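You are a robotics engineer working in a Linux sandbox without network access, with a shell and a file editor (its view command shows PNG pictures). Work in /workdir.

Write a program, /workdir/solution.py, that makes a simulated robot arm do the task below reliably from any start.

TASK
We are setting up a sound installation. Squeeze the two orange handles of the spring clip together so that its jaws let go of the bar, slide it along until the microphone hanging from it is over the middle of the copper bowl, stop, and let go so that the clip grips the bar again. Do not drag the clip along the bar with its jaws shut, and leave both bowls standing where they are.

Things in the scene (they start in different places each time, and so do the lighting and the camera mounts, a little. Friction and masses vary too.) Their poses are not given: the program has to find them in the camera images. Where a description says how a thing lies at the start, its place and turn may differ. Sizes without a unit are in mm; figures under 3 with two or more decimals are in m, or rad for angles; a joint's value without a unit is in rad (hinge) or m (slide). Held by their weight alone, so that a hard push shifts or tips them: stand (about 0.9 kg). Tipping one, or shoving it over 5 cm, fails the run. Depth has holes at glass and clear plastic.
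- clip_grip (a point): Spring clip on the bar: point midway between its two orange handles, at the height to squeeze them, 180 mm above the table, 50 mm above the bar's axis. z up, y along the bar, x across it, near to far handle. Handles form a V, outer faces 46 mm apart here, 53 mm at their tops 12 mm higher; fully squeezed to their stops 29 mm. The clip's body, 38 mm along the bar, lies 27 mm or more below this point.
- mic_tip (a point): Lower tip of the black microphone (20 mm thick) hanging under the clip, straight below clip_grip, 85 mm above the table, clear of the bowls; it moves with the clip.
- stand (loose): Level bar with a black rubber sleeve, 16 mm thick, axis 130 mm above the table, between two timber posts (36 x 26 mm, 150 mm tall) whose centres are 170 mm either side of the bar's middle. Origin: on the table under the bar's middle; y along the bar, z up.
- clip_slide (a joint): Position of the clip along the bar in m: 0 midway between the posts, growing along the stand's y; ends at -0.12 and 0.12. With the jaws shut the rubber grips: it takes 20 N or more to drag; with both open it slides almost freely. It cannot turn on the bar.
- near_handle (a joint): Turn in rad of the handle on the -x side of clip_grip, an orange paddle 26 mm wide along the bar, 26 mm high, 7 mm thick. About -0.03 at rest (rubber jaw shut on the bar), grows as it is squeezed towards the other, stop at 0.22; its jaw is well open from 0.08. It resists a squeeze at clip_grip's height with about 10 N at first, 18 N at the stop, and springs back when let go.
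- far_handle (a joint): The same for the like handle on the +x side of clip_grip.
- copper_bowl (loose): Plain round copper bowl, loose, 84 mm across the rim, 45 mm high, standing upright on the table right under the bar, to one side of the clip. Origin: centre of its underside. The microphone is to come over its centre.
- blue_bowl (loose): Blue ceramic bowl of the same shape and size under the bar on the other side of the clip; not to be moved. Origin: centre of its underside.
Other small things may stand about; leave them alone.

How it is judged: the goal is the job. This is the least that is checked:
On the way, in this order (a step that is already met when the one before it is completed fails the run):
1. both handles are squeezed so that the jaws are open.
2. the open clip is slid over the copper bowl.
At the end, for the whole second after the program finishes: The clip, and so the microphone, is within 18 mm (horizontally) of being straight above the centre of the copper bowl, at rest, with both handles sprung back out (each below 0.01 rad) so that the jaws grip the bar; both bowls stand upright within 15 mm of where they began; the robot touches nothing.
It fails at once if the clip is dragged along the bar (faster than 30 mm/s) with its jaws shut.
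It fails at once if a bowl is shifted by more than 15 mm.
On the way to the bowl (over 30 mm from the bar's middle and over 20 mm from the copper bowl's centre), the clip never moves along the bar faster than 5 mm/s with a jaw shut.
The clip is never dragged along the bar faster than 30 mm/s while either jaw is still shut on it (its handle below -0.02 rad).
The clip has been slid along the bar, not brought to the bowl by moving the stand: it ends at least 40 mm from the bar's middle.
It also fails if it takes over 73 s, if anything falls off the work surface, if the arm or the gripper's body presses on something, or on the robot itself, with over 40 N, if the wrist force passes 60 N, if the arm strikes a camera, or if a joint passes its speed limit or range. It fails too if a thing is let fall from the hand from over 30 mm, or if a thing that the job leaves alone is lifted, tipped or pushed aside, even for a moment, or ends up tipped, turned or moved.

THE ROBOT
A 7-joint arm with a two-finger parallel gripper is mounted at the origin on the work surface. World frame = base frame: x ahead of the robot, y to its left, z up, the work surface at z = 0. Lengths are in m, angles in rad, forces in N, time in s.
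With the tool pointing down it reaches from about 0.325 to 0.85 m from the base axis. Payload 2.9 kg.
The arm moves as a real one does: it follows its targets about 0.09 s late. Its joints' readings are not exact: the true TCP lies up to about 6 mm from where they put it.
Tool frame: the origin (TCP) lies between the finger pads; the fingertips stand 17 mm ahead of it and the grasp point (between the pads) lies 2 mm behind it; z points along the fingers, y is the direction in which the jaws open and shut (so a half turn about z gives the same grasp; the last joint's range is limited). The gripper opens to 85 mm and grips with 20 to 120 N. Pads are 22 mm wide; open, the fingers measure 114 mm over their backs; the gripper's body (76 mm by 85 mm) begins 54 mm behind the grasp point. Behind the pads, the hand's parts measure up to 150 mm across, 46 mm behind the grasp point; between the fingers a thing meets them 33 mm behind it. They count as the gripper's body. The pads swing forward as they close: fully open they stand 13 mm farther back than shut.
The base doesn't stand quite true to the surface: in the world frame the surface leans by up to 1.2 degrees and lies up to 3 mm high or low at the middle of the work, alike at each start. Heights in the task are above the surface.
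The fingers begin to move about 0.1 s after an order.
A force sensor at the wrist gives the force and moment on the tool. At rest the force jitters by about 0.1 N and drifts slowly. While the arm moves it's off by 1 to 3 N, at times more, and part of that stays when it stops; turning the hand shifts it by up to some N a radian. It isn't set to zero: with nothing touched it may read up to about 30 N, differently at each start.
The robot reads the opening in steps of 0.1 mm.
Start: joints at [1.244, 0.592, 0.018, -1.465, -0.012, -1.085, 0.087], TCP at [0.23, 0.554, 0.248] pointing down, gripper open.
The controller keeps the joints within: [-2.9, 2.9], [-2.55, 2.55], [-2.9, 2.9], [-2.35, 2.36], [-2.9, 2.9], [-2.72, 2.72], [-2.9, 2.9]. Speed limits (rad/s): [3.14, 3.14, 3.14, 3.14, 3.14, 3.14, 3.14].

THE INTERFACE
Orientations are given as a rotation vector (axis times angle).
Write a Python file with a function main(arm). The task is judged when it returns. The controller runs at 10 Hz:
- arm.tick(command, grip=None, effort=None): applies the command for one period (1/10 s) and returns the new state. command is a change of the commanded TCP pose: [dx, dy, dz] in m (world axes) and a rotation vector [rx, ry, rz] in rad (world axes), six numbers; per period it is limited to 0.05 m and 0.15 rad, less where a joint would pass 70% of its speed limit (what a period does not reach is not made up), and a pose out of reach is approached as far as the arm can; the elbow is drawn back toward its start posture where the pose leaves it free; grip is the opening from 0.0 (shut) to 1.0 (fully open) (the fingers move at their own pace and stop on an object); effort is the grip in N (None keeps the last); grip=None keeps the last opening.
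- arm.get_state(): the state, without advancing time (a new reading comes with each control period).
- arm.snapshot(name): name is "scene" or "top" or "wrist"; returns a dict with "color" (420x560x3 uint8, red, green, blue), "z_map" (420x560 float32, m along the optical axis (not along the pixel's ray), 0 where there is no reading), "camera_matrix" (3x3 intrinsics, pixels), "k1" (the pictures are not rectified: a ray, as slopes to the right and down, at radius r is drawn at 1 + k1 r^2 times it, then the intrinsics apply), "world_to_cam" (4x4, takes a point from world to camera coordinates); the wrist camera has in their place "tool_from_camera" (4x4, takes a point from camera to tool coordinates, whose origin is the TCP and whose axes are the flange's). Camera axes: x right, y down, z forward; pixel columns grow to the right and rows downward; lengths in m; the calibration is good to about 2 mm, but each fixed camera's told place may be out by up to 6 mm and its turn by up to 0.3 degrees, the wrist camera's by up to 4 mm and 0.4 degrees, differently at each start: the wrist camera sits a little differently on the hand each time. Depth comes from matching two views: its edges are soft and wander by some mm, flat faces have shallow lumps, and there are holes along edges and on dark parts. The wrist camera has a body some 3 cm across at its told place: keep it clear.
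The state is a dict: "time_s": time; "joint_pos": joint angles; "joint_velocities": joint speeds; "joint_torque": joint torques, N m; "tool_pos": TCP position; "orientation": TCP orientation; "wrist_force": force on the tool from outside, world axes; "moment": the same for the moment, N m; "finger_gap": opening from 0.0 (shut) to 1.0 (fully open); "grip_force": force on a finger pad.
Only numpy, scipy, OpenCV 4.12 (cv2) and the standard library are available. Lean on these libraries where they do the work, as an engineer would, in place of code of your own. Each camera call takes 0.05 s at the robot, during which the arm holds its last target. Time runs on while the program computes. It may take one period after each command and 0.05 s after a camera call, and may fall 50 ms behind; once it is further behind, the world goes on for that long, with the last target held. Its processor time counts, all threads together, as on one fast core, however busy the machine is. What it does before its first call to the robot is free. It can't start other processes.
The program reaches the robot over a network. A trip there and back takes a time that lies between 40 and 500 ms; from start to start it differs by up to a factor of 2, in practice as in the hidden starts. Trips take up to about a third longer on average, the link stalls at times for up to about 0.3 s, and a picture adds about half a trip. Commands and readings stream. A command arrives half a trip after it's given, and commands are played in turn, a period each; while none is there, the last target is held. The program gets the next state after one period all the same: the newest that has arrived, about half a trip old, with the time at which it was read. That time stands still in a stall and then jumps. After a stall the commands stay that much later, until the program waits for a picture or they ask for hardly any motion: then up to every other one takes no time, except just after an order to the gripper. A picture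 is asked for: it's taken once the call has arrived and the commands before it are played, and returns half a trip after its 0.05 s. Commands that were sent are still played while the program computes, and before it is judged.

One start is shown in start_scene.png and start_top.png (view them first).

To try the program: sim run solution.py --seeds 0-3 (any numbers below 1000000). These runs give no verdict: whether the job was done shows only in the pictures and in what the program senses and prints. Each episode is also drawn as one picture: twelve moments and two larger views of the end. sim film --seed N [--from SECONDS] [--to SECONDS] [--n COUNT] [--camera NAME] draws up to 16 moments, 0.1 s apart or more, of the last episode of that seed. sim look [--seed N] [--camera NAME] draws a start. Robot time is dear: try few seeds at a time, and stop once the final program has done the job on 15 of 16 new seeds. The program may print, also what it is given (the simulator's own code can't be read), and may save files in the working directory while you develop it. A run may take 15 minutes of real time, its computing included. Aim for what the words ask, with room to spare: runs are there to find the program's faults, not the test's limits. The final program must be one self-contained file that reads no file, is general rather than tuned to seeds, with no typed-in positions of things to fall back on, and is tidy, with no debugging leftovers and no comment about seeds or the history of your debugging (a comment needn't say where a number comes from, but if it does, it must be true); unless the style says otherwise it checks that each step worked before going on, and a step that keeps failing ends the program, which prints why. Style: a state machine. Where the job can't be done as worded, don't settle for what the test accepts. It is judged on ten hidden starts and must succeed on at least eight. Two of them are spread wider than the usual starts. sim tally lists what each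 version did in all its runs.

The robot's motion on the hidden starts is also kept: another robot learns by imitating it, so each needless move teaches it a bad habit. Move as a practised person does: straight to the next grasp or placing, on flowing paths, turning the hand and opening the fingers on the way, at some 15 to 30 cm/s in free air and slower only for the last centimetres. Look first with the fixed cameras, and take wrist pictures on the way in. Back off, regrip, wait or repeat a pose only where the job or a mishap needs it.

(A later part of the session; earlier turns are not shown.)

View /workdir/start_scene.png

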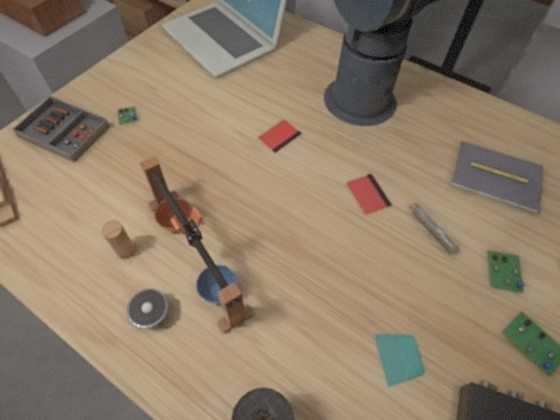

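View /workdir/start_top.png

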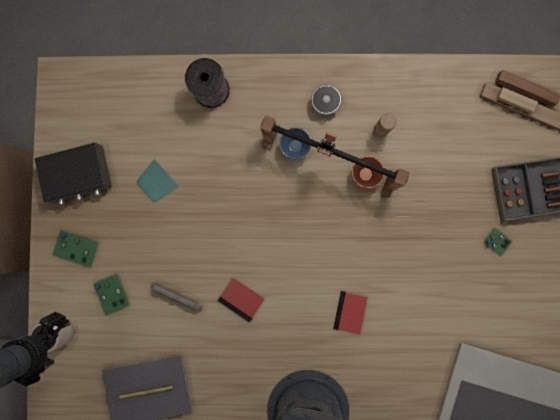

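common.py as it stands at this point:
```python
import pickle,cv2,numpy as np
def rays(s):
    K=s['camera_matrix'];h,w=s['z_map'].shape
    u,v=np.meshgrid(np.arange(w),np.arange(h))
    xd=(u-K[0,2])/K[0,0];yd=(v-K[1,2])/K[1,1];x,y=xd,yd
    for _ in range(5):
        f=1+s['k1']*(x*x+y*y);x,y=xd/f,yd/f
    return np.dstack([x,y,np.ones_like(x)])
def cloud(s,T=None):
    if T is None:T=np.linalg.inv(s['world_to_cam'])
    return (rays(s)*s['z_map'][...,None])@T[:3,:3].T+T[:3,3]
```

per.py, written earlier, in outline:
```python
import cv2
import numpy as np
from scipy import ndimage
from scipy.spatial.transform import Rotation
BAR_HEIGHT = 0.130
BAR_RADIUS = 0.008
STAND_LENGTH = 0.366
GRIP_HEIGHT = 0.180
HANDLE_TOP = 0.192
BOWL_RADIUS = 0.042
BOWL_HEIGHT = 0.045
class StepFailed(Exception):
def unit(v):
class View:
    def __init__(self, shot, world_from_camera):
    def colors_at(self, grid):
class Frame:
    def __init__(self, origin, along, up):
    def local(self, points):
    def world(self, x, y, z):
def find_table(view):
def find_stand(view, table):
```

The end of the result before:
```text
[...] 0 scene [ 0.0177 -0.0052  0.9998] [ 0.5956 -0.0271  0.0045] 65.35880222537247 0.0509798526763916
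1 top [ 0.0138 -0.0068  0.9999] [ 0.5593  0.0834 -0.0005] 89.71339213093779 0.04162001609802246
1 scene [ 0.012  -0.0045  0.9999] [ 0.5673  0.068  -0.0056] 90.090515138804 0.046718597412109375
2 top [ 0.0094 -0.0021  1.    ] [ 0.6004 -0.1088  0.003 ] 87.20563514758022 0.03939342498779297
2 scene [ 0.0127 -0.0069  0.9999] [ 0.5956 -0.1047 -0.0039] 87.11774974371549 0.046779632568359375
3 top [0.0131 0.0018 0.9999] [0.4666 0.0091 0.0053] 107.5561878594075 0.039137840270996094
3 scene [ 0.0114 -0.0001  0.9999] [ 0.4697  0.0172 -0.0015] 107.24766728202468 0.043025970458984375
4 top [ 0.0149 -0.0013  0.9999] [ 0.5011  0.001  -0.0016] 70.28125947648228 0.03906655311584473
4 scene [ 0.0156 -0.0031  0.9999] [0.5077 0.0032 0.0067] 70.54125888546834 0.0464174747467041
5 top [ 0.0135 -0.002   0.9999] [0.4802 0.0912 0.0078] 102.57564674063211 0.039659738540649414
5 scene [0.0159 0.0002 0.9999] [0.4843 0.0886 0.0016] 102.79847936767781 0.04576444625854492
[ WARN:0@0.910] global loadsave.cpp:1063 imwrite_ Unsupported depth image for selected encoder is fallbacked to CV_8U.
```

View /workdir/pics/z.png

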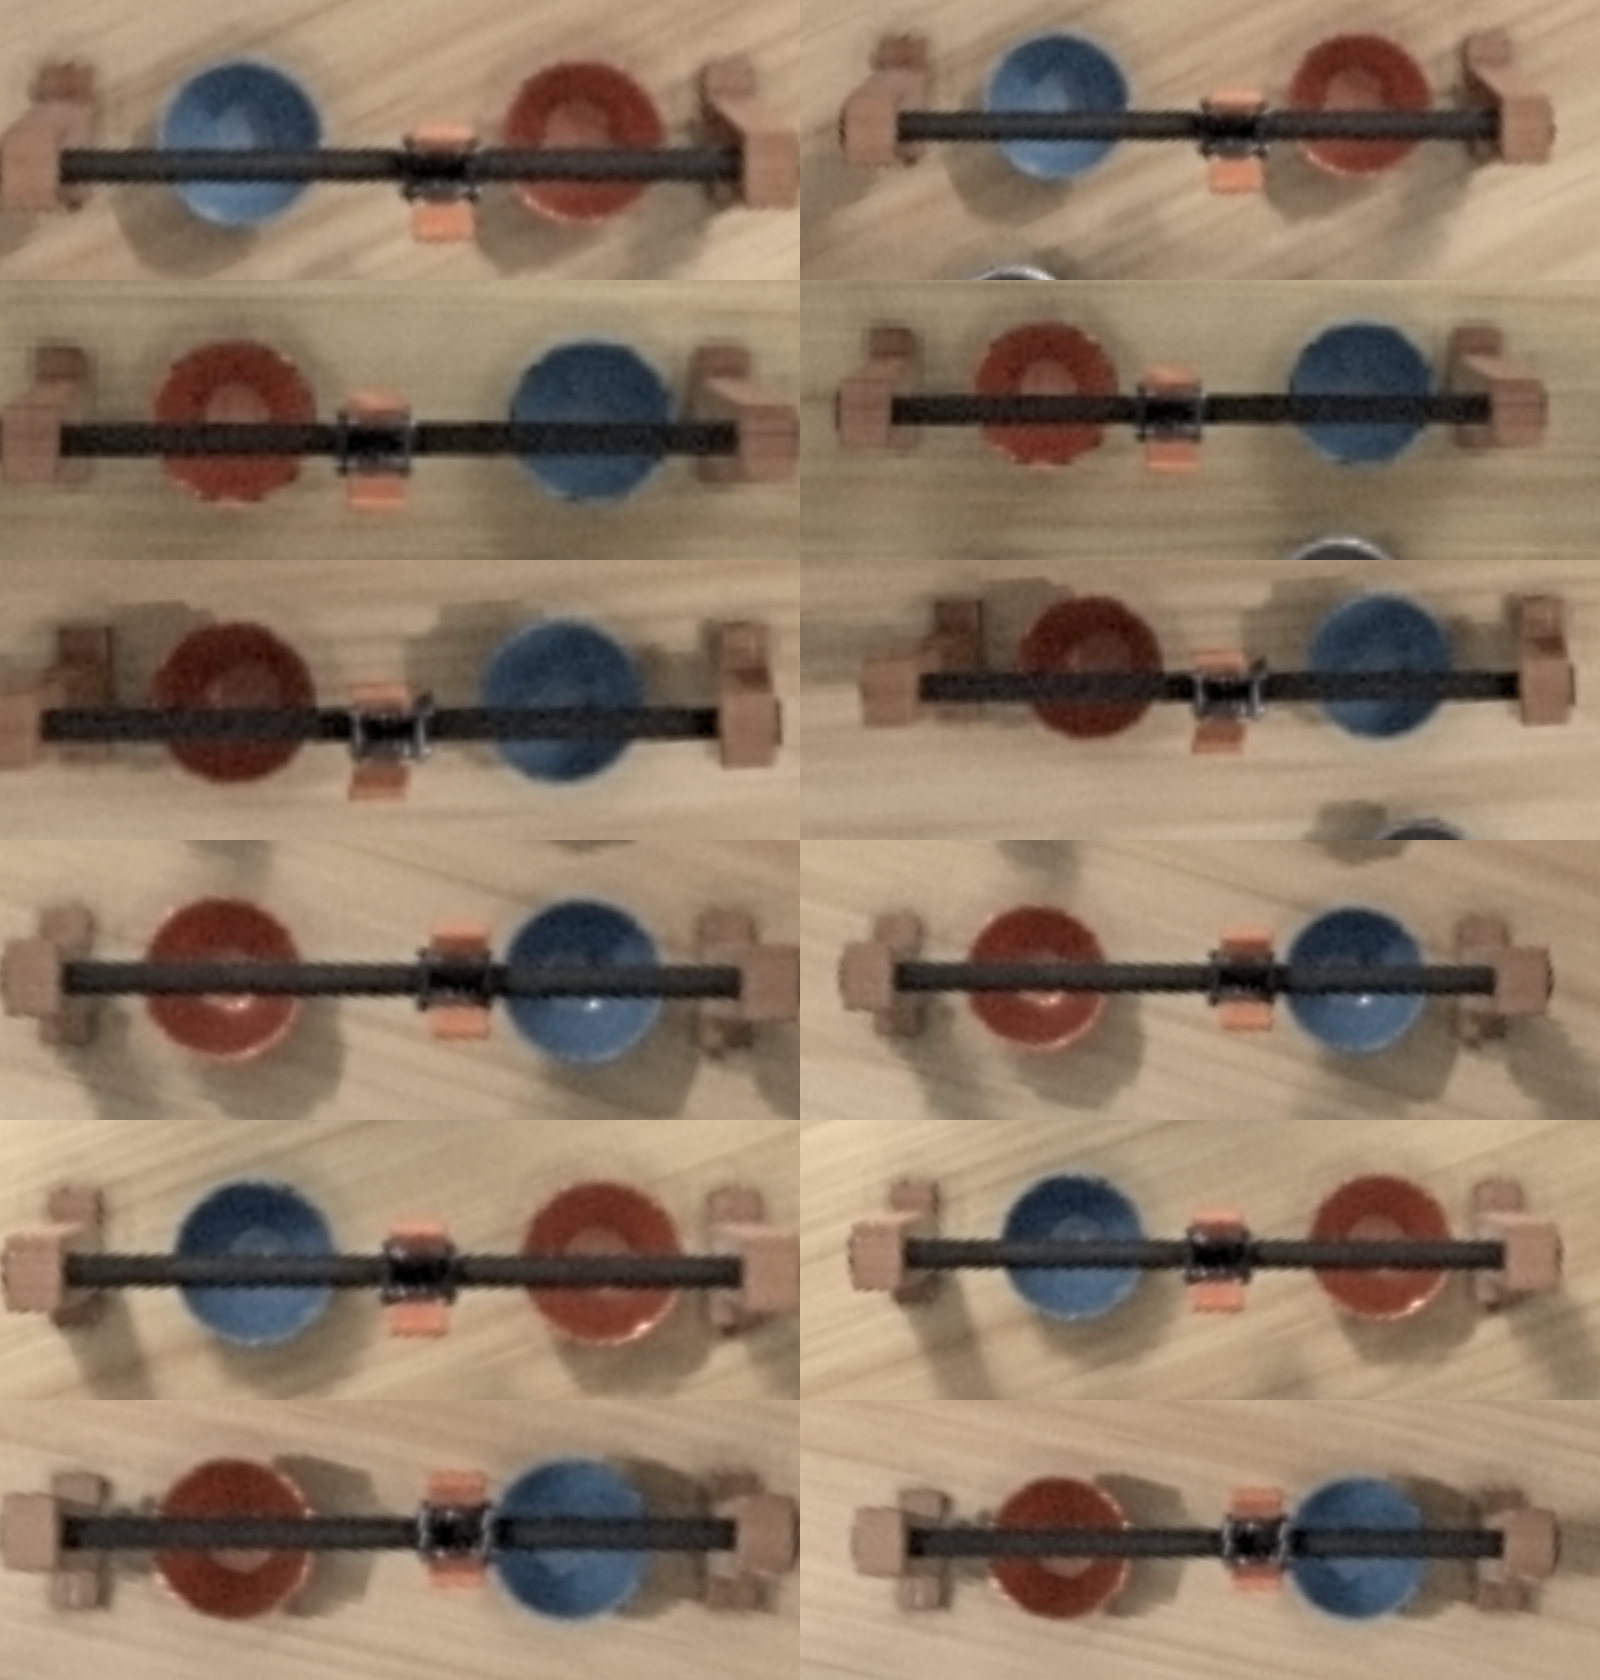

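```bash
cd /workdir; cat per.py > e1.py; cat >> e1.py <<'E'
import pickle
def main(arm):
    d={}
    d['top']=s=arm.snapshot('top');v=View(s,np.linalg.inv(s['world_to_cam']));f=find_stand(v,find_table(v))
    st=arm.get_state();p=st['tool_pos'].copy();R=Rotation.from_rotvec(st['orientation'])
    if f.along@R.apply([1,0,0])<0:f=Frame(f.origin,-f.along,f.up)
    L=f.local(v.points);m=(abs(L[:,0])<.04)&(abs(L[:,1])<.14)&(L[:,2]>.17);y=np.median(L[m,1])
    Rt=Rotation.from_matrix(np.column_stack([f.along,f.across,-f.up]))
    def move(dp,dr,n,g=None):
        t=np.linspace(0,1,n+1);s=(1-np.cos(np.pi*t))/2
        for k in np.diff(s): st=arm.tick(np.r_[dp*k,dr*k],grip=g)
    tg=f.world(0,y,.25)
    move(tg-p,(Rt*R.inv()).as_rotvec(),32,.82)
    d['w']=[]
    for k in range(2):
        w=arm.snapshot('wrist');st=arm.get_state();d['w'].append((w,st));print(st['time_s'],(st['tool_pos']-tg)*1e3,(Rotation.from_rotvec(st['orientation'])*Rt.inv()).as_rotvec(),st['finger_gap'],st['joint_pos'])
    move(-f.up*.025,np.zeros(3),6)
    w=arm.snapshot('wrist');st=arm.get_state();d['w'].append((w,st));print(st['time_s'],(st['tool_pos']-tg)*1e3)
    d['scene']=arm.snapshot('scene')
    pickle.dump(d,open('/workdir/data/h_%d.pkl'%(abs(int(d['top']['world_to_cam'][0,3]*1e7))),'wb'))
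E
sim run e1.py --seeds 0-2
cat > v3.py <<'E'
from common import *
import glob
rows=[]
for fn in ['331091','547285','201207']:
    d=pickle.load(open(f'data/h_{fn}.pkl','rb'));s=d['w'][0][0]
    H=cv2.applyColorMap(np.clip((s['z_map']-.08)/.33*255,0,255).astype('u1'),cv2.COLORMAP_TURBO);H[s['z_map']==0]=0
    rows.append(np.hstack([s['color'][...,::-1],H,d['w'][2][0]['color'][...,::-1]]))
cv2.imwrite('pics/z.png',np.vstack(rows))
E
python3 v3.py
```

View /workdir/pics/z.png

```text
seed 0: ran (9.52 s)
  peaks (forces smoothed over 0.04 s; joint_speed as a share of its limit): {'wrist_N': 4.3, 'joint_speed': 0.21}
  printed:
    4.6417 [2.11512506 2.75892022 2.31108059] [ 0.00576708 -0.00429168 -0.00126494] 0.8199999999999998 [ 0.07664972  0.64016909 -0.02049123 -1.37203135  0.02382253 -1.13787784
     -1.08227085]
    5.5917 [2.32260155 2.57298623 2.65212518] [ 0.00530742 -0.00452811 -0.00110489] 0.8199999999999998 [ 0.07661147  0.64011255 -0.02053119 -1.37123052  0.0233171  -1.13852444
     -1.0822682 ]
    7.1 [  2.06088465   2.54260296 -23.0816486 ]
seed 1: ran (8.48 s)
  peaks (forces smoothed over 0.04 s; joint_speed as a share of its limit): {'wrist_N': 1.17, 'joint_speed': 0.25}
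  printed:
    4.3583 [2.19056087 2.64061708 2.38038922] [ 0.00692576 -0.001842   -0.00138702] 0.8199999999999998 [ 0.20827173  0.54866035 -0.01652054 -1.53375506  0.02781501 -1.06848461
     -1.38388849]
    5.0 [2.356048   2.54863259 2.63332784] [ 0.00652882 -0.00196944 -0.00109626] 0.8199999999999998 [ 0.20830125  0.54862701 -0.01651328 -1.53312297  0.02732531 -1.06909894
     -1.38388822]
    6.3167 [  2.24585729   2.13701403 -23.07828472]
seed 2: ran (9.23 s)
  peaks (forces smoothed over 0.04 s; joint_speed as a share of its limit): {'wrist_N': 1.58, 'joint_speed': 0.31}
  printed:
    4.6417 [2.10050061 2.58006034 2.49818797] [ 0.00654587 -0.00216592 -0.0013545 ] 0.8199999999999998 [-8.62525951e-02  6.21455498e-01 -1.27248005e-03 -1.39115882e+00
      9.57965519e-03 -1.13696698e+00 -1.61207581e+00]
    5.4333 [2.34627193 2.51096847 2.4529028 ] [ 0.00624846 -0.00193967 -0.00109211] 0.8199999999999998 [-8.61728123e-02  6.22094250e-01 -1.23911866e-03 -1.39019337e+00
      9.20700780e-03 -1.13749231e+00 -1.61206764e+00]
    6.8417 [  2.08200545   2.4289469  -23.13557029]
seed 0 drawn, picture: /workdir/pics/film_9_0.png
seed 1 drawn, picture: /workdir/pics/film_9_1.png
seed 2 drawn, picture: /workdir/pics/film_9_2.png
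3 run
```

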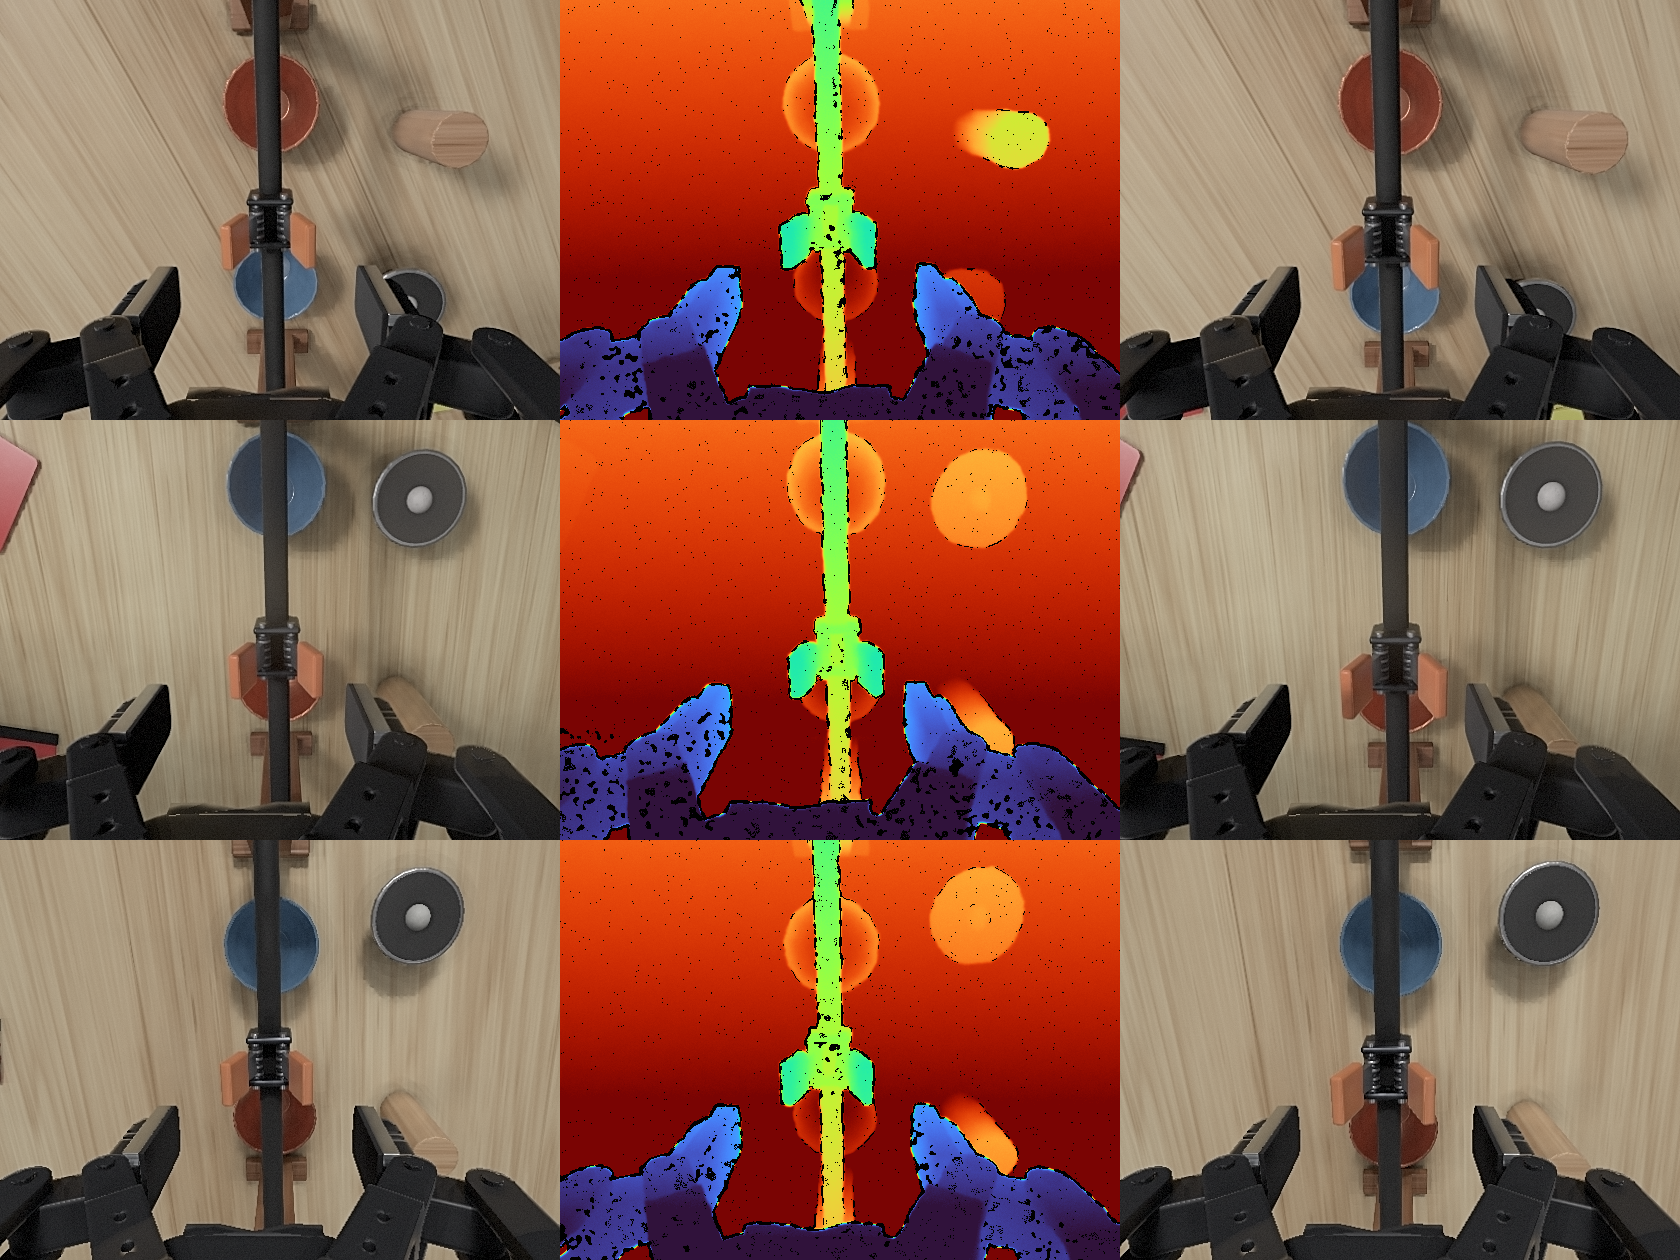

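```bash
cd /workdir; cat > t2.py <<'E'
from per import *
import pickle
np.set_printoptions(precision=4,suppress=True,linewidth=200)
rows=[]
def scat(a,b,c,lim):
    im=np.full((400,400,3),255,'u1');u=((a/lim+1)*200).astype(int);v=((1-b/lim)*200).astype(int)
    for uu,vv,cc in zip(u,v,c):cv2.circle(im,(int(uu),int(vv)),1,[int(x) for x in cc[::-1]],-1)
    im[200]=0;im[:,200]=0;return im
for fn in ['331091','547285','201207']:
    d=pickle.load(open(f'data/h_{fn}.pkl','rb'))
    v=View(d['top'],np.linalg.inv(d['top']['world_to_cam']));f=find_stand(v,find_table(v))
    for k,(w,st) in enumerate(d['w']):
        T=np.eye(4);T[:3,:3]=Rotation.from_rotvec(st['orientation']).as_matrix();T[:3,3]=st['tool_pos']
        vt=View(w,w['tool_from_camera']);P=vt.points
        m=(abs(P[:,0])<.007)&(P[:,2]>-.02)&(P[:,2]<.002)&(abs(abs(P[:,1])-.035)<.008)
        a,b=np.median(P[m&(P[:,1]>0),1]),np.median(P[m&(P[:,1]<0),1])
        ys=np.arange(-.05,.05,.0001);g=np.stack(np.broadcast_arrays(np.linspace(0,.007,8)[:,None],ys[None],.009),-1)
        pr=np.gradient(vt.colors_at(g).mean((0,2)));l=ys[80:220][np.argmax(pr[80:220])];r=ys[780:920][np.argmin(pr[780:920])]
        vw=View(w,T@w['tool_from_camera']);tb=find_table(vw)
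        o=tb.local(st['tool_pos']);F=Frame(tb.world(o[0],o[1],0),T[:3,0],tb.up);L=F.local(vw.points)
        h=(abs(L[:,0])<.045)&(abs(L[:,1])<.04)&(L[:,2]>.172)&(L[:,2]<.2)
        print(fn,k,'fing',m.sum(),np.array([a+b,2*(a-b),l+r,2*(r-l)])*500,'up',tb.up,'z',F.origin[2].round(4),'hand',np.percentile(L[h],[2,98],axis=0).T.ravel().round(4)*1e3)
        if k==0:
            c=(abs(L[:,0])<.05)&(abs(L[:,1])<.05)&(L[:,2]>.12)&(L[:,2]<.21);q=P[:,2]<.03;c2=c&(L[:,2]>.165)
            rows.append(np.hstack([scat(P[q,1],-P[q,2],vt.point_colors[q],.05),scat(P[q,1],P[q,0],vt.point_colors[q],.05),scat(L[c,0],L[c,2]-.18,vw.point_colors[c],.05),scat(L[c2,0],L[c2,1],vw.point_colors[c2],.05)]))
cv2.imwrite('pics/z.png',np.vstack(rows))
E
python3 t2.py
```

View /workdir/pics/z.png

```text
331091 0 fing 1323 [ 2.612  70.4903  2.3    71.    ] up [ 0.0149 -0.0049  0.9999] z 0.0017 hand [-23.6  25.7 -18.1   6.9 173.  192.5]
331091 1 fing 1305 [ 2.6243 70.4782  2.3    71.    ] up [ 0.0145 -0.0048  0.9999] z 0.0014 hand [-24.6  24.5 -18.2   6.7 172.8 192.5]
331091 2 fing 1290 [ 2.6213 70.5648  2.3    71.    ] up [ 0.0123 -0.0052  0.9999] z 0.0003 hand [-24.4  25.  -18.6   7.  172.8 192.6]
547285 0 fing 1199 [-1.4879 70.2578 -1.55   70.7   ] up [ 0.0114 -0.0021  0.9999] z 0.0033 hand [-19.5  29.8 -23.5   2.3 172.8 191.8]
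547285 1 fing 1133 [-1.4985 70.2325 -1.55   70.7   ] up [ 0.0109 -0.0023  0.9999] z 0.0031 hand [-20.6  28.8 -22.8   2.7 172.8 191.8]
547285 2 fing 1239 [-1.488  70.2903 -1.55   70.7   ] up [ 0.009  -0.0025  1.    ] z 0.0016 hand [-20.4  29.7 -23.1   2.9 172.7 192.1]
201207 0 fing 1338 [ 1.785  70.2581  1.8    69.8   ] up [ 0.0059 -0.0024  1.    ] z 0.001 hand [-24.7  24.7 -18.7   6.4 172.8 191.9]
201207 1 fing 1308 [ 1.7548 70.241   1.85   69.9   ] up [ 0.0054 -0.0026  1.    ] z 0.0003 hand [-26.8  22.7 -17.6   7.6 172.7 192. ]
201207 2 fing 1343 [ 1.7743 70.1616  1.85   69.9   ] up [ 0.0033 -0.0015  1.    ] z -0.0006 hand [-25.9  23.9 -19.    7.1 172.8 192.2]
```

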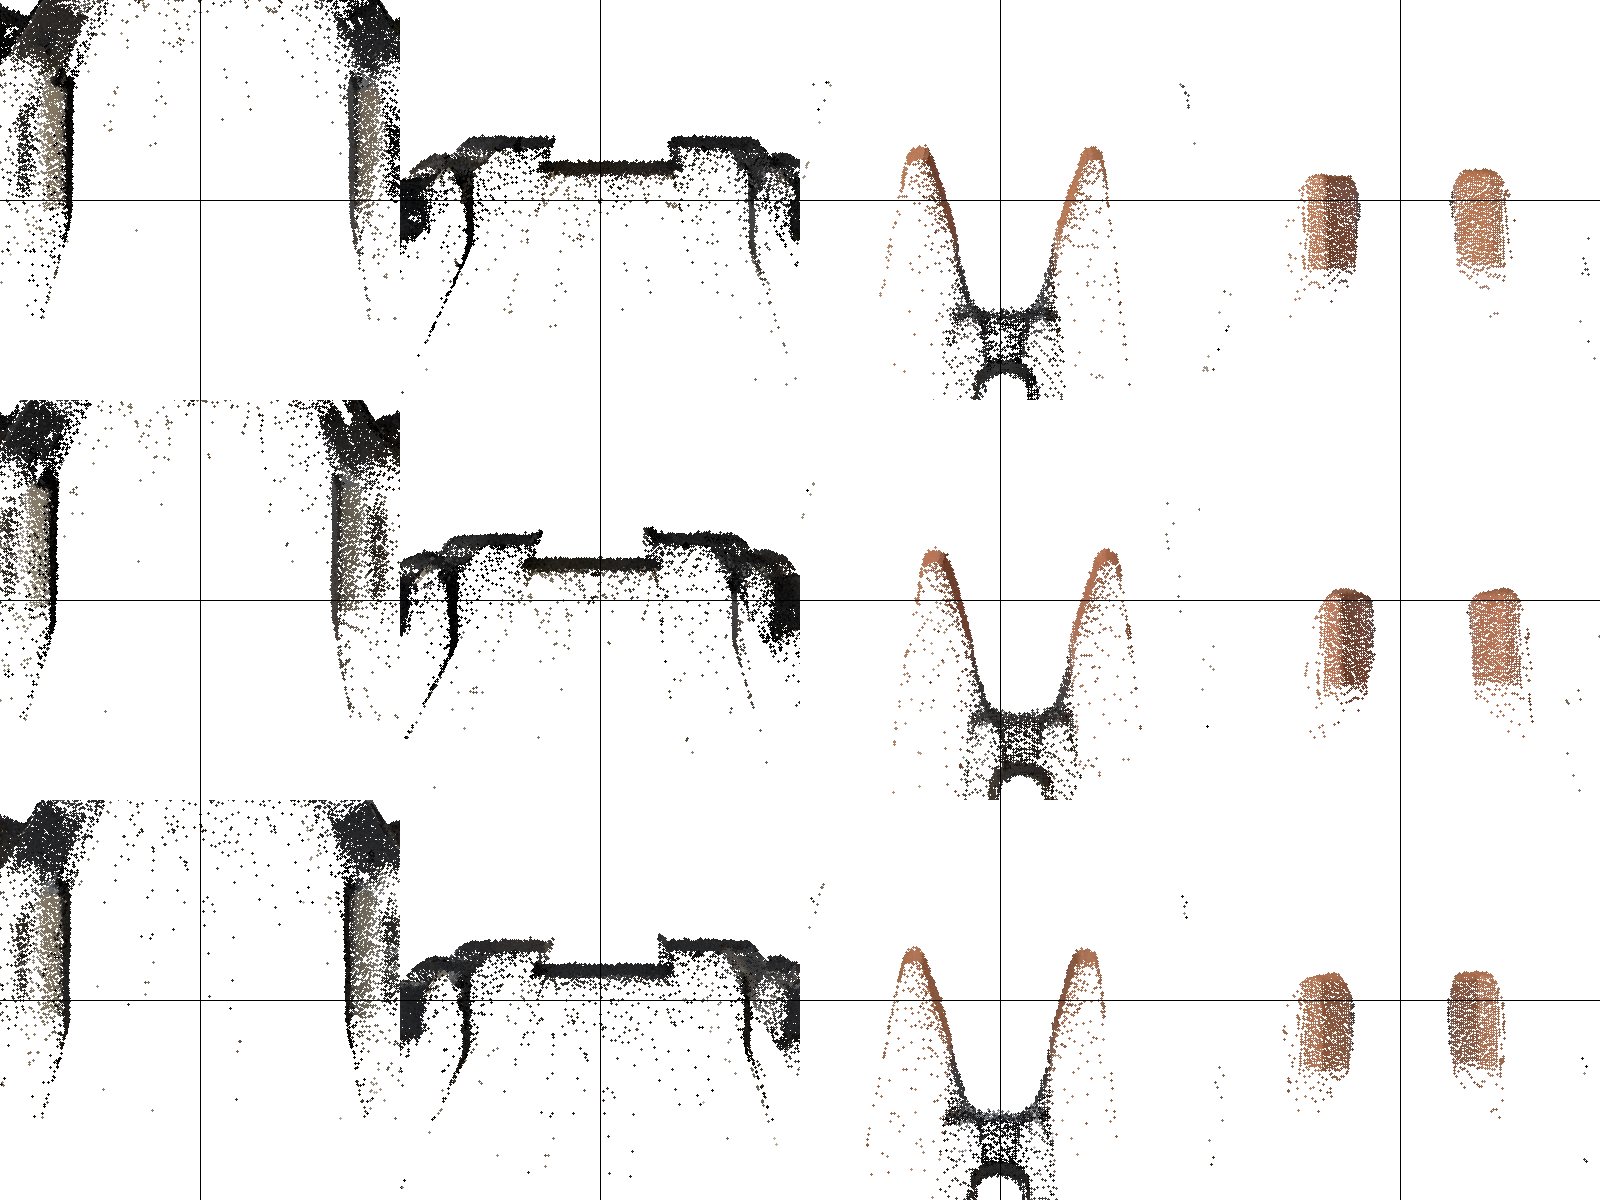

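```bash
cd /workdir; cat > solution.py <<'E'
"""Slide a spring clip along its bar until its microphone hangs over the copper bowl.

State machine:
    SURVEY -> APPROACH -> SIGHT -> DESCEND -> SQUEEZE -> SLIDE -> RELEASE -> WITHDRAW -> VERIFY
A step whose check fails leads to RECOVER, which frees the hand and looks again.
"""
from collections import Counter
from enum import Enum, auto

import cv2
import numpy as np
from scipy.spatial.transform import Rotation

# The installation (m).
BAR_HEIGHT = 0.130
STAND_LENGTH = 0.366
SLIDE_LIMIT = 0.120
HANDLE_TOP = 0.192
HANDLE_SPAN = 0.053
BOWL_RADIUS = 0.042
BOWL_HEIGHT = 0.045

# Heights of the TCP above the table, and finger gaps (m).
HOVER_HEIGHT = 0.240
GRIP_HEIGHT = 0.182
FULL_GAP = 0.085
CLEAR_GAP = 0.070
NEAR_GAP = 0.058
SQUEEZE_GAP = 0.033             # short of the stops, so the springs take up small offsets
JAWS_OPEN_GAPS = (0.026, 0.038)
SQUEEZE_RISE = 0.005            # the pads swing down and the handles up as they close

# Motion (s, m/s, rad/s) and forces (N).
PERIOD = 0.1
FREE_SPEED = 0.28
NEAR_SPEED = 0.09
SLIDE_SPEED = 0.08
TURN_SPEED = 0.9
SQUEEZE_SPEED = 0.03
GRIP_EFFORT = 40.0
FORCE_LIMIT = 15.0

PLACE_TOLERANCE = 0.008
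MAX_TRIES = 3


class StepFailed(Exception):
    """A step did not have the result it should."""


def unit(vector):
    return vector / np.linalg.norm(vector)


# ---------------------------------------------------------------- perception

class Frame:
    """A frame on the table: x across the bar, y along it, z up from the surface."""

    def __init__(self, origin, along, up):
        self.origin, self.up = origin, up
        self.across = unit(np.cross(along, up))
        self.along = np.cross(up, self.across)
        self.axes = np.column_stack([self.across, self.along, up])

    def local(self, points):
        return (points - self.origin) @ self.axes

    def world(self, x, y, z):
        return self.origin + np.stack(np.broadcast_arrays(x, y, z), axis=-1) @ self.axes.T

    def shifted(self, x, y, z):
        return Frame(self.world(x, y, z), self.along, self.up)


class View:
    """One colour and depth picture, placed in space by the camera's pose."""

    def __init__(self, shot, camera_pose):
        self.color = shot["color"].astype(np.float32)
        self.matrix = np.asarray(shot["camera_matrix"], float)
        self.k1 = shot["k1"]
        rows, cols = np.nonzero(shot["z_map"] > 0)
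        if len(rows) == 0:
            raise StepFailed("the picture has no depth")
        pixels = np.column_stack([cols, rows]).astype(np.float32)[:, None]
        slopes = cv2.undistortPoints(pixels, self.matrix, np.array([self.k1, 0, 0, 0]))[:, 0]
        rays = np.column_stack([slopes, np.ones(len(slopes))])
        self.camera_points = rays * shot["z_map"][rows, cols, None]
        self.point_colors = self.color[rows, cols]
        self.place(camera_pose)

    def place(self, camera_pose):
        self.axes, self.eye = camera_pose[:3, :3], camera_pose[:3, 3]
        self.points = self.eye + self.camera_points @ self.axes.T

    def colors_at(self, grid):
        """Colours seen at a 2-D grid of points; black outside the picture."""
        local = (grid - self.eye) @ self.axes
        slopes = local[..., :2] / local[..., 2:]
        slopes *= 1 + self.k1 * np.sum(slopes ** 2, axis=-1, keepdims=True)
        pixels = slopes * self.matrix.diagonal()[:2] + self.matrix[:2, 2]
        return cv2.remap(self.color, pixels.astype(np.float32), None, cv2.INTER_LINEAR)


def redness(colors):
    """High for copper and orange, low for the table, negative for blue, in light or shade."""
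    red, green = colors[..., 0], colors[..., 1]
    return (red - green) / (red + green + 10)


def fit_line(xy):
    """Robust line through 2-D points, as (point, direction)."""
    line = cv2.fitLine(xy.astype(np.float32), cv2.DIST_HUBER, 0.005, 1e-4, 1e-4)
    return line[2:, 0].astype(float), line[:2, 0].astype(float)


def find_table(view):
    """A frame lying in the work surface."""
    points = view.points[::11]
    reach = np.hypot(points[:, 0], points[:, 1])
    points = points[(reach > 0.2) & (reach < 0.9) & (points[:, 0] > 0)]
    design = np.column_stack([points[:, :2], np.ones(len(points))])
    plane = np.zeros(3)
    for band in (0.03, 0.012, 0.006, 0.006):
        near = np.abs(points[:, 2] - design @ plane) < band
        if near.sum() < 500:
            raise StepFailed("the table is not in view")
        plane = np.linalg.lstsq(design[near], points[near, 2], rcond=None)[0]
    up = unit(np.array([-plane[0], -plane[1], 1]))
    return Frame(np.array([0, 0, plane[2]]), np.array([0.0, 1.0, 0.0]), up)


def find_stand(view, table, heading):
    """The stand's frame: the thin shape of its length at bar height, y nearest to `heading`."""
    cell = 0.005
    points = table.local(view.points)
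    points = points[(points[:, 2] > BAR_HEIGHT - 0.01) & (points[:, 2] < BAR_HEIGHT + 0.035)]
    points = points[np.abs(points[:, :2]).max(axis=1) < 0.99]
    cells = tuple(((points[:, :2] + 1) / cell).astype(int).T)
    taken = np.zeros((round(2 / cell),) * 2, np.uint8)
    taken[cells] = 1
    labels = cv2.connectedComponents(cv2.dilate(taken, np.ones((9, 9), np.uint8)))[1][cells]
    for label in np.flatnonzero(np.bincount(labels) > 200):
        xy = points[labels == label, :2]
        on_line = np.ones(len(xy), bool)
        for band in (0.05, 0.03, 0.025):
            centre, direction = fit_line(xy[on_line])
            on_line = np.abs((xy - centre) @ [direction[1], -direction[0]]) < band
            if on_line.mean() < 0.6:
                break
        else:
            ends = np.percentile((xy[on_line] - centre) @ direction, [0.5, 99.5])
            if abs(np.ptp(ends) - STAND_LENGTH) < 0.035:
                along = table.axes[:, :2] @ direction
                middle = table.world(*(centre + ends.mean() * direction), 0)
                return Frame(middle, along if along @ heading > 0 else -along, table.up)
    raise StepFailed("the stand is not in view")


def handle_points(view, frame, reach):
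    """Orange points above the clip's body within `reach` along the bar, in `frame`."""
    points = frame.local(view.points[redness(view.point_colors) > 0.11])
    inside = np.abs(points - [0, 0, HANDLE_TOP]) < [0.06, reach, 0.03]
    points = points[inside.all(axis=1)]
    if len(points) < 12:
        raise StepFailed("the clip's handles are not in view")
    return points[np.abs(points[:, 1] - np.median(points[:, 1])) < 0.025]


def find_clip_from_afar(view, stand):
    """The frame on the table under the clip, from a fixed camera."""
    along = handle_points(view, stand, SLIDE_LIMIT + 0.015)[:, 1]
    return stand.shifted(0, np.percentile(along, [5, 95]).mean(), 0)


def find_clip_close_up(view, guess):
    """The frame on the table under the clip, from the ridges of its two handles."""
    points = handle_points(view, guess, 0.05)
    top = np.percentile(points[:, 2], 98)
    points = points[points[:, 2] > top - 0.008]
    far = points[:, 0] > np.percentile(points[:, 0], [5, 95]).mean()
    if min(far.sum(), (~far).sum()) < 40:
        raise StepFailed("the wrist camera does not see both handles")
    ridges = np.array([np.percentile(points[side, :2], [10, 90], axis=0).mean(axis=0)
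                       for side in (~far, far)])
    apart, skew = ridges[1] - ridges[0]
    if not HANDLE_SPAN - 0.016 < apart < HANDLE_SPAN or abs(skew) > 0.008:
        raise StepFailed(f"the handles' ridges, {apart * 1000:.0f} mm apart, are not as at rest")
    return guess.shifted(*ridges.mean(axis=0), top - HANDLE_TOP)


def find_bar_direction(view, clip):
    """The direction of the bare bar on either side of the clip."""
    points = clip.local(view.points)
    points = points[np.abs(points[:, 2] - BAR_HEIGHT - 0.005) < 0.01]
    across, along = np.abs(points[:, :2]).T
    points = points[(across < 0.015) & (along > 0.03) & (along < 0.13)]
    if len(points) < 200:
        raise StepFailed("the wrist camera does not see the bar")
    direction = fit_line(points[:, :2])[1]
    return clip.axes[:, :2] @ direction * np.sign(direction[1])


def find_copper_bowl(view, frame, reach):
    """(x, y) in `frame` of the copper bowl: the rim-sized circle that is red only inside."""
    step, band = 0.001, 0.005
    outer = BOWL_RADIUS + band
    xs = np.arange(-outer - 0.02, outer + 0.02, step)
    ys = np.arange(-outer - reach, outer + reach, step)
    red = redness(view.colors_at(frame.world(xs[:, None], ys[None], BOWL_HEIGHT)))
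    copper = np.clip((red - np.median(red) - 0.04) / 0.14, 0, 1).astype(np.float32)
    half = round(outer / step)
    radius = step * np.hypot(*np.mgrid[-half:half + 1, -half:half + 1])
    inside = (radius > BOWL_RADIUS - band) & (radius < BOWL_RADIUS)
    outside = (radius >= BOWL_RADIUS) & (radius < outer)
    rim = (inside / inside.sum() - outside / outside.sum()).astype(np.float32)
    _, score, _, (col, row) = cv2.minMaxLoc(cv2.matchTemplate(copper, rim, cv2.TM_CCORR))
    if score < 0.25:
        raise StepFailed("the copper bowl is not in view under the bar")
    return np.array([xs[row + half], ys[col + half]])


def find_pad_middle(tool_points, gap):
    """The tool y at which the wrist camera sees the middle between the pads' inner faces."""
    x, y, z = tool_points.T
    on_pads = (np.abs(x) < 0.007) & (z > -0.020) & (z < 0.002)
    faces = [y[on_pads & (np.abs(y - side * gap / 2) < 0.008)] for side in (-1, 1)]
    if min(map(len, faces)) < 30:
        raise StepFailed("the wrist camera does not see both finger pads")
    return np.mean([np.median(face) for face in faces])


# -------------------------------------------------------------------- motion

def eased_steps(cruise_time, ramp_time):
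    """Shares of a move, one per period: steady speed between smooth ramps."""
    cruise = np.ones(max(1, int(np.ceil(cruise_time / PERIOD))))
    speeds = np.convolve(cruise, np.hanning(round(ramp_time / PERIOD) + 2)[1:-1])
    return speeds / speeds.sum()


def squeeze_rise(gap):
    """How far the hand must have risen at `gap` for the pads not to rub along the handles."""
    return np.interp(gap, [SQUEEZE_GAP, HANDLE_SPAN], [SQUEEZE_RISE, 0])


class Hand:
    """Streams commands to the arm and keeps track of the pose and gap it has asked for."""

    def __init__(self, arm):
        self.arm = arm
        self.adopt_reading()
        self.gap = self.measured_gap

    @property
    def measured_gap(self):
        return self.state["finger_gap"] * FULL_GAP

    @property
    def load(self):
        """The wrist force that has built up since the hand last rested in free air."""
        return np.linalg.norm(self.state["wrist_force"] - self.free_force)

    def adopt_reading(self):
        """Take the pose and the force's zero from the arm, at rest in free air."""
        self.state = self.arm.get_state()
        self.position = np.array(self.state["tool_pos"])
        self.rotation = Rotation.from_rotvec(self.state["orientation"])
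        self.free_force = np.array(self.state["wrist_force"])

    def tick(self, shift=(0, 0, 0), turn=(0, 0, 0)):
        self.position = self.position + shift
        self.rotation = Rotation.from_rotvec(turn) * self.rotation
        self.state = self.arm.tick(np.r_[shift, turn].astype(float),
                                   grip=self.gap / FULL_GAP, effort=GRIP_EFFORT)

    def move(self, position, speed, rotation=None, gap=None, ramp_time=0.5, watch=None):
        """Go straight to a pose, setting the fingers and calling `watch` on the way."""
        shift = position - self.position
        turn = np.zeros(3) if rotation is None else (rotation * self.rotation.inv()).as_rotvec()
        widening = 0 if gap is None else gap - self.gap
        duration = max(np.linalg.norm(shift) / speed, np.linalg.norm(turn) / TURN_SPEED)
        for share in eased_steps(duration, ramp_time):
            self.gap += share * widening
            self.tick(share * shift, share * turn)
            if watch:
                watch()

    def work_handles(self, gap, up):
        """Close or open steadily on the handles, the hand following their rise or fall."""
        count = int(np.ceil(abs(gap - self.gap) / SQUEEZE_SPEED / PERIOD))
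        for next_gap in np.linspace(self.gap, gap, count + 1)[1:]:
            rise = squeeze_rise(next_gap) - squeeze_rise(self.gap)
            self.gap = next_gap
            self.tick(rise * up)

    def confirm(self, condition, complaint, timeout=2.0):
        """Hold only until the readings, which come late, meet the condition."""
        for _ in range(round(timeout / PERIOD)):
            if condition():
                return
            self.tick()
        raise StepFailed(complaint)

    def is_within(self, distance):
        return np.linalg.norm(self.state["tool_pos"] - self.position) < distance

    def wrist_view(self):
        """A wrist picture at rest, the camera's sideways mounting error taken out by the pads."""
        self.tick()
        self.tick()
        shot = self.arm.snapshot("wrist")
        self.adopt_reading()
        mount = np.array(shot["tool_from_camera"])
        view = View(shot, mount)
        mount[1, 3] -= find_pad_middle(view.points, self.measured_gap)
        tool = np.eye(4)
        tool[:3, :3], tool[:3, 3] = self.rotation.as_matrix(), self.position
        view.place(tool @ mount)
        return view


# ------------------------------------------------------------- state machine

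class State(Enum):
    SURVEY = auto()
    APPROACH = auto()
    SIGHT = auto()
    DESCEND = auto()
    SQUEEZE = auto()
    SLIDE = auto()
    RELEASE = auto()
    WITHDRAW = auto()
    VERIFY = auto()
    RECOVER = auto()
    DONE = auto()
    FAILED = auto()


class ClipJob:
    """Each state is a method that returns the next state or raises StepFailed."""

    def __init__(self, arm):
        self.arm = arm
        self.hand = Hand(arm)
        self.clip = None        # frame on the table under the clip
        self.travel = None      # from the clip to the copper bowl's centre, along the bar
        self.at_clip = False    # whether the fingers are down beside the handles
        self.failures = Counter()

    def run(self):
        state = State.SURVEY
        while state not in (State.DONE, State.FAILED):
            try:
                state = getattr(self, state.name.lower())()
            except StepFailed as reason:
                self.failures[state] += 1
                print(f"{state.name} failed (try {self.failures[state]} of {MAX_TRIES}): {reason}")
                state = State.FAILED if state is State.RECOVER else State.RECOVER
        if state is State.FAILED:
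            print("Giving up for the reason above: the job is not confirmed done.")

    def grasp_rotation(self):
        """Fingers down, closing across the bar."""
        clip = self.clip
        return Rotation.from_matrix(np.column_stack([clip.along, clip.across, -clip.up]))

    def jaws_open(self):
        return JAWS_OPEN_GAPS[0] < self.hand.measured_gap < JAWS_OPEN_GAPS[1] \
            and self.hand.state["grip_force"] > 4

    def check_load(self):
        if self.hand.load > FORCE_LIMIT:
            raise StepFailed(f"the hand meets a force of {self.hand.load:.0f} N")

    def check_sliding(self):
        self.check_load()
        if not self.jaws_open():
            raise StepFailed("the handles are no longer held open")

    def survey(self):
        shot = self.arm.snapshot("scene" if self.failures[State.SURVEY] % 2 else "top")
        view = View(shot, np.linalg.inv(shot["world_to_cam"]))
        stand = find_stand(view, find_table(view), self.hand.rotation.apply([1, 0, 0]))
        bowl = stand.world(*find_copper_bowl(view, stand, SLIDE_LIMIT + 0.015), 0)
        self.clip = find_clip_from_afar(view, stand)
        self.travel = self.clip.local(bowl)[1]
        return State.APPROACH

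    def approach(self):
        self.hand.move(self.clip.world(0, 0, HOVER_HEIGHT), FREE_SPEED, self.grasp_rotation(),
                       CLEAR_GAP, ramp_time=0.8, watch=self.check_load)
        return State.SIGHT

    def sight(self):
        view = self.hand.wrist_view()
        clip = find_clip_close_up(view, self.clip)
        # The fixed and the wrist camera are about equally sure of the bar's direction.
        self.clip = Frame(clip.origin, clip.along + find_bar_direction(view, clip), clip.up)
        return State.DESCEND

    def descend(self):
        hand = self.hand
        self.at_clip = True
        hand.move(self.clip.world(0, 0, GRIP_HEIGHT), NEAR_SPEED, self.grasp_rotation(),
                  watch=self.check_load)
        hand.work_handles(NEAR_GAP, self.clip.up)
        hand.confirm(lambda: hand.is_within(0.004), "the hand did not get down to the handles")
        self.check_load()
        return State.SQUEEZE

    def squeeze(self):
        self.hand.work_handles(SQUEEZE_GAP, self.clip.up)
        self.hand.confirm(self.jaws_open, "the handles are not squeezed together")
        return State.SLIDE

    def slide(self):
        hand = self.hand
        start = hand.position
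        try:
            hand.move(start + self.travel * self.clip.along, SLIDE_SPEED, watch=self.check_sliding)
            hand.confirm(lambda: hand.is_within(0.003), "the clip did not get to the bowl")
            self.check_sliding()
        finally:
            moved = (hand.position - start) @ self.clip.along
            self.clip = self.clip.shifted(0, moved, 0)
            self.travel -= moved
        return State.RELEASE

    def release(self):
        hand = self.hand
        hand.work_handles(CLEAR_GAP, self.clip.up)
        hand.confirm(lambda: hand.measured_gap > HANDLE_SPAN + 0.002, "the fingers did not open")
        return State.WITHDRAW

    def withdraw(self):
        lift = HOVER_HEIGHT - self.clip.local(self.hand.position)[2]
        self.hand.move(self.hand.position + lift * self.clip.up, FREE_SPEED)
        self.at_clip = False
        return State.VERIFY

    def verify(self):
        view = self.hand.wrist_view()
        self.clip = find_clip_close_up(view, self.clip)
        aside, self.travel = find_copper_bowl(view, self.clip, SLIDE_LIMIT)
        if abs(self.travel) > PLACE_TOLERANCE:
            raise StepFailed(f"the clip is {abs(self.travel) * 1000:.0f} mm from the bowl's centre")
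        miss = np.hypot(aside, self.travel)
        print(f"Done: the clip grips the bar {miss * 1000:.0f} mm from above the copper bowl's centre.")
        return State.DONE

    def recover(self):
        if self.at_clip:
            self.release()
            self.withdraw()
        if max(self.failures.values()) >= MAX_TRIES:
            return State.FAILED
        return State.SURVEY if self.clip is None else State.SIGHT


def main(arm):
    ClipJob(arm).run()
E
cat > devtail.py <<'E'

import pickle
_main=main
class Log:
    def __init__(s,arm): s.arm=arm;s.log=[];s.shots=[];s.tag='';s.job=None
    def get_state(s): return s.arm.get_state()
    def snapshot(s,n):
        r=s.arm.snapshot(n);s.shots.append((n,r,s.arm.get_state()));return r
    def tick(s,c,grip=None,effort=None):
        st=s.arm.tick(c,grip=grip,effort=effort);j=s.job
        s.log.append((s.tag,grip,st,j.hand.position.copy(),j.hand.free_force,j.clip.axes));return st
def main(arm):
    a=Log(arm);j=ClipJob(a);a.job=j
    for st in State:
        n=st.name.lower()
        if hasattr(j,n):
            def w(f=getattr(j,n),n=n):
                a.tag=n;c=j.clip;r=f()
                if n in('sight','verify'):print(n,'clip moved',(c.local(j.clip.origin)*1e3).round(1),'yaw',np.degrees(j.clip.along@c.across).round(2),'travel',round(j.travel*1e3,1))
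                return r
            setattr(j,n,w)
    j.run()
    k=abs(int(a.shots[0][1]['world_to_cam'][0,3]*1e7));print('log',k)
    pickle.dump((a.log,a.shots),open('/workdir/data/r_%d.pkl'%k,'wb'))
    for n in('descend','squeeze','slide','release','withdraw'):
        F=np.array([(l[2]['wrist_force']-l[4])@l[5] for l in a.log if l[0]==n])
        if len(F):print(n,len(F),F.min(0).round(1),F.max(0).round(1))
E
cat > show.py <<'E'
import pickle,sys,numpy as np
np.set_printoptions(precision=1,suppress=True,linewidth=200,floatmode='fixed',sign=' ')
for k in sys.argv[1:]:
    log,sh=pickle.load(open(f'data/r_{k}.pkl','rb'))
    p0=[l for l in log if l[0]=='descend'][-1][3]
    for t,g,st,p,f0,A in log:
        if t!='approach':print(f"{t:8s} {st['time_s']:.2f} cmd {g*85:.1f}",(p-p0)@A*1e3,f"gap {st['finger_gap']*85:.1f} gf {st['grip_force']:.1f}",(st['tool_pos']-p0)@A*1e3,'F',(st['wrist_force']-f0)@A)
E
cat > t3.py <<'E'
from solution import *
import pickle,time
for i in range(6):
    d=pickle.load(open(f'data/s{i}.pkl','rb'))
    for n in('top','scene'):
        t=time.process_time();v=View(d[n],np.linalg.inv(d[n]['world_to_cam']));f=find_stand(v,find_table(v),np.array([.4,.9,0]));b=find_copper_bowl(v,f,.135);c=f.local(find_clip_from_afar(v,f).origin)[1]
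        print(i,n,np.degrees(np.arctan2(f.along[1],f.along[0])).round(2),b.round(4),round(c,4),round(b[1]-c,4),time.process_time()-t)
for fn in ['331091','547285','201207']:
    d=pickle.load(open(f'data/h_{fn}.pkl','rb'))
    v=View(d['top'],np.linalg.inv(d['top']['world_to_cam']));f=find_clip_from_afar(v,find_stand(v,find_table(v),np.array([.4,.9,0])))
    for w,st in d['w']:
        T=np.eye(4);T[:3,:3]=Rotation.from_rotvec(st['orientation']).as_matrix();T[:3,3]=st['tool_pos']
        vw=View(w,T@w['tool_from_camera']);c=find_clip_close_up(vw,f)
        print((f.local(c.origin)*1e3).round(1),np.degrees(find_bar_direction(vw,c)@c.across).round(2),find_copper_bowl(vw,c,.15))
E
python3 t3.py
```

```text
0 top 65.02 [0.002 0.09 ] 0.0197 0.0703 0.26690788899999995
0 scene 65.34 [0.    0.095] 0.0167 0.0783 0.21020087100000007
1 top 89.65 [ 0.001 -0.084] -0.0133 -0.0707 0.17482438699999991
1 scene 90.1 [-0.001 -0.078] -0.0115 -0.0665 0.19094692400000013
2 top 87.15 [ 0.002 -0.085] 0.0096 -0.0946 0.15714074999999994
2 scene 87.07 [-0.002 -0.081] 0.0051 -0.0861 0.17381945399999998
3 top 107.55 [-0.001  0.087] -0.0237 0.1107 0.160649995
3 scene 107.24 [-0.004  0.086] -0.0274 0.1134 0.18927446600000009
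4 top 70.29 [0.003 0.102] 0.0102 0.0918 0.14575883299999992
4 scene 70.55 [-0.005  0.103] 0.0027 0.1003 0.175803712
5 top 102.57 [0.001 0.08 ] -0.0282 0.1082 0.15737356899999977
5 scene 102.8 [0.    0.085] -0.0288 0.1138 0.17668218599999985
[ 2. -2.  3.] -0.91 [-0.001  0.072]
[ 0.9 -2.   2.7] -0.79 [-0.001  0.072]
[ 1.6 -1.9  1.7] -0.74 [-0.001  0.072]
[ 7.7 -7.   3.7] -0.81 [ 0.003 -0.07 ]
[ 6.7 -6.6  3.4] -0.65 [ 0.002 -0.069]
[ 7.  -6.8  2.2] -0.7 [ 0.004 -0.07 ]
[ 2.2 -2.4 -2.1] -0.71 [ 0.002 -0.092]
[ 1.1 -1.5 -2.7] -0.55 [ 0.002 -0.092]
Traceback (most recent call last):
  File "/workdir/t3.py", line 13, in <module>
    vw=View(w,T@w['tool_from_camera']);c=find_clip_close_up(vw,f)
                                         ~~~~~~~~~~~~~~~~~~^^^^^^
  File "/workdir/solution.py", line 184, in find_clip_close_up
    raise StepFailed("the wrist camera does not see both handles")
solution.StepFailed: the wrist camera does not see both handles
```

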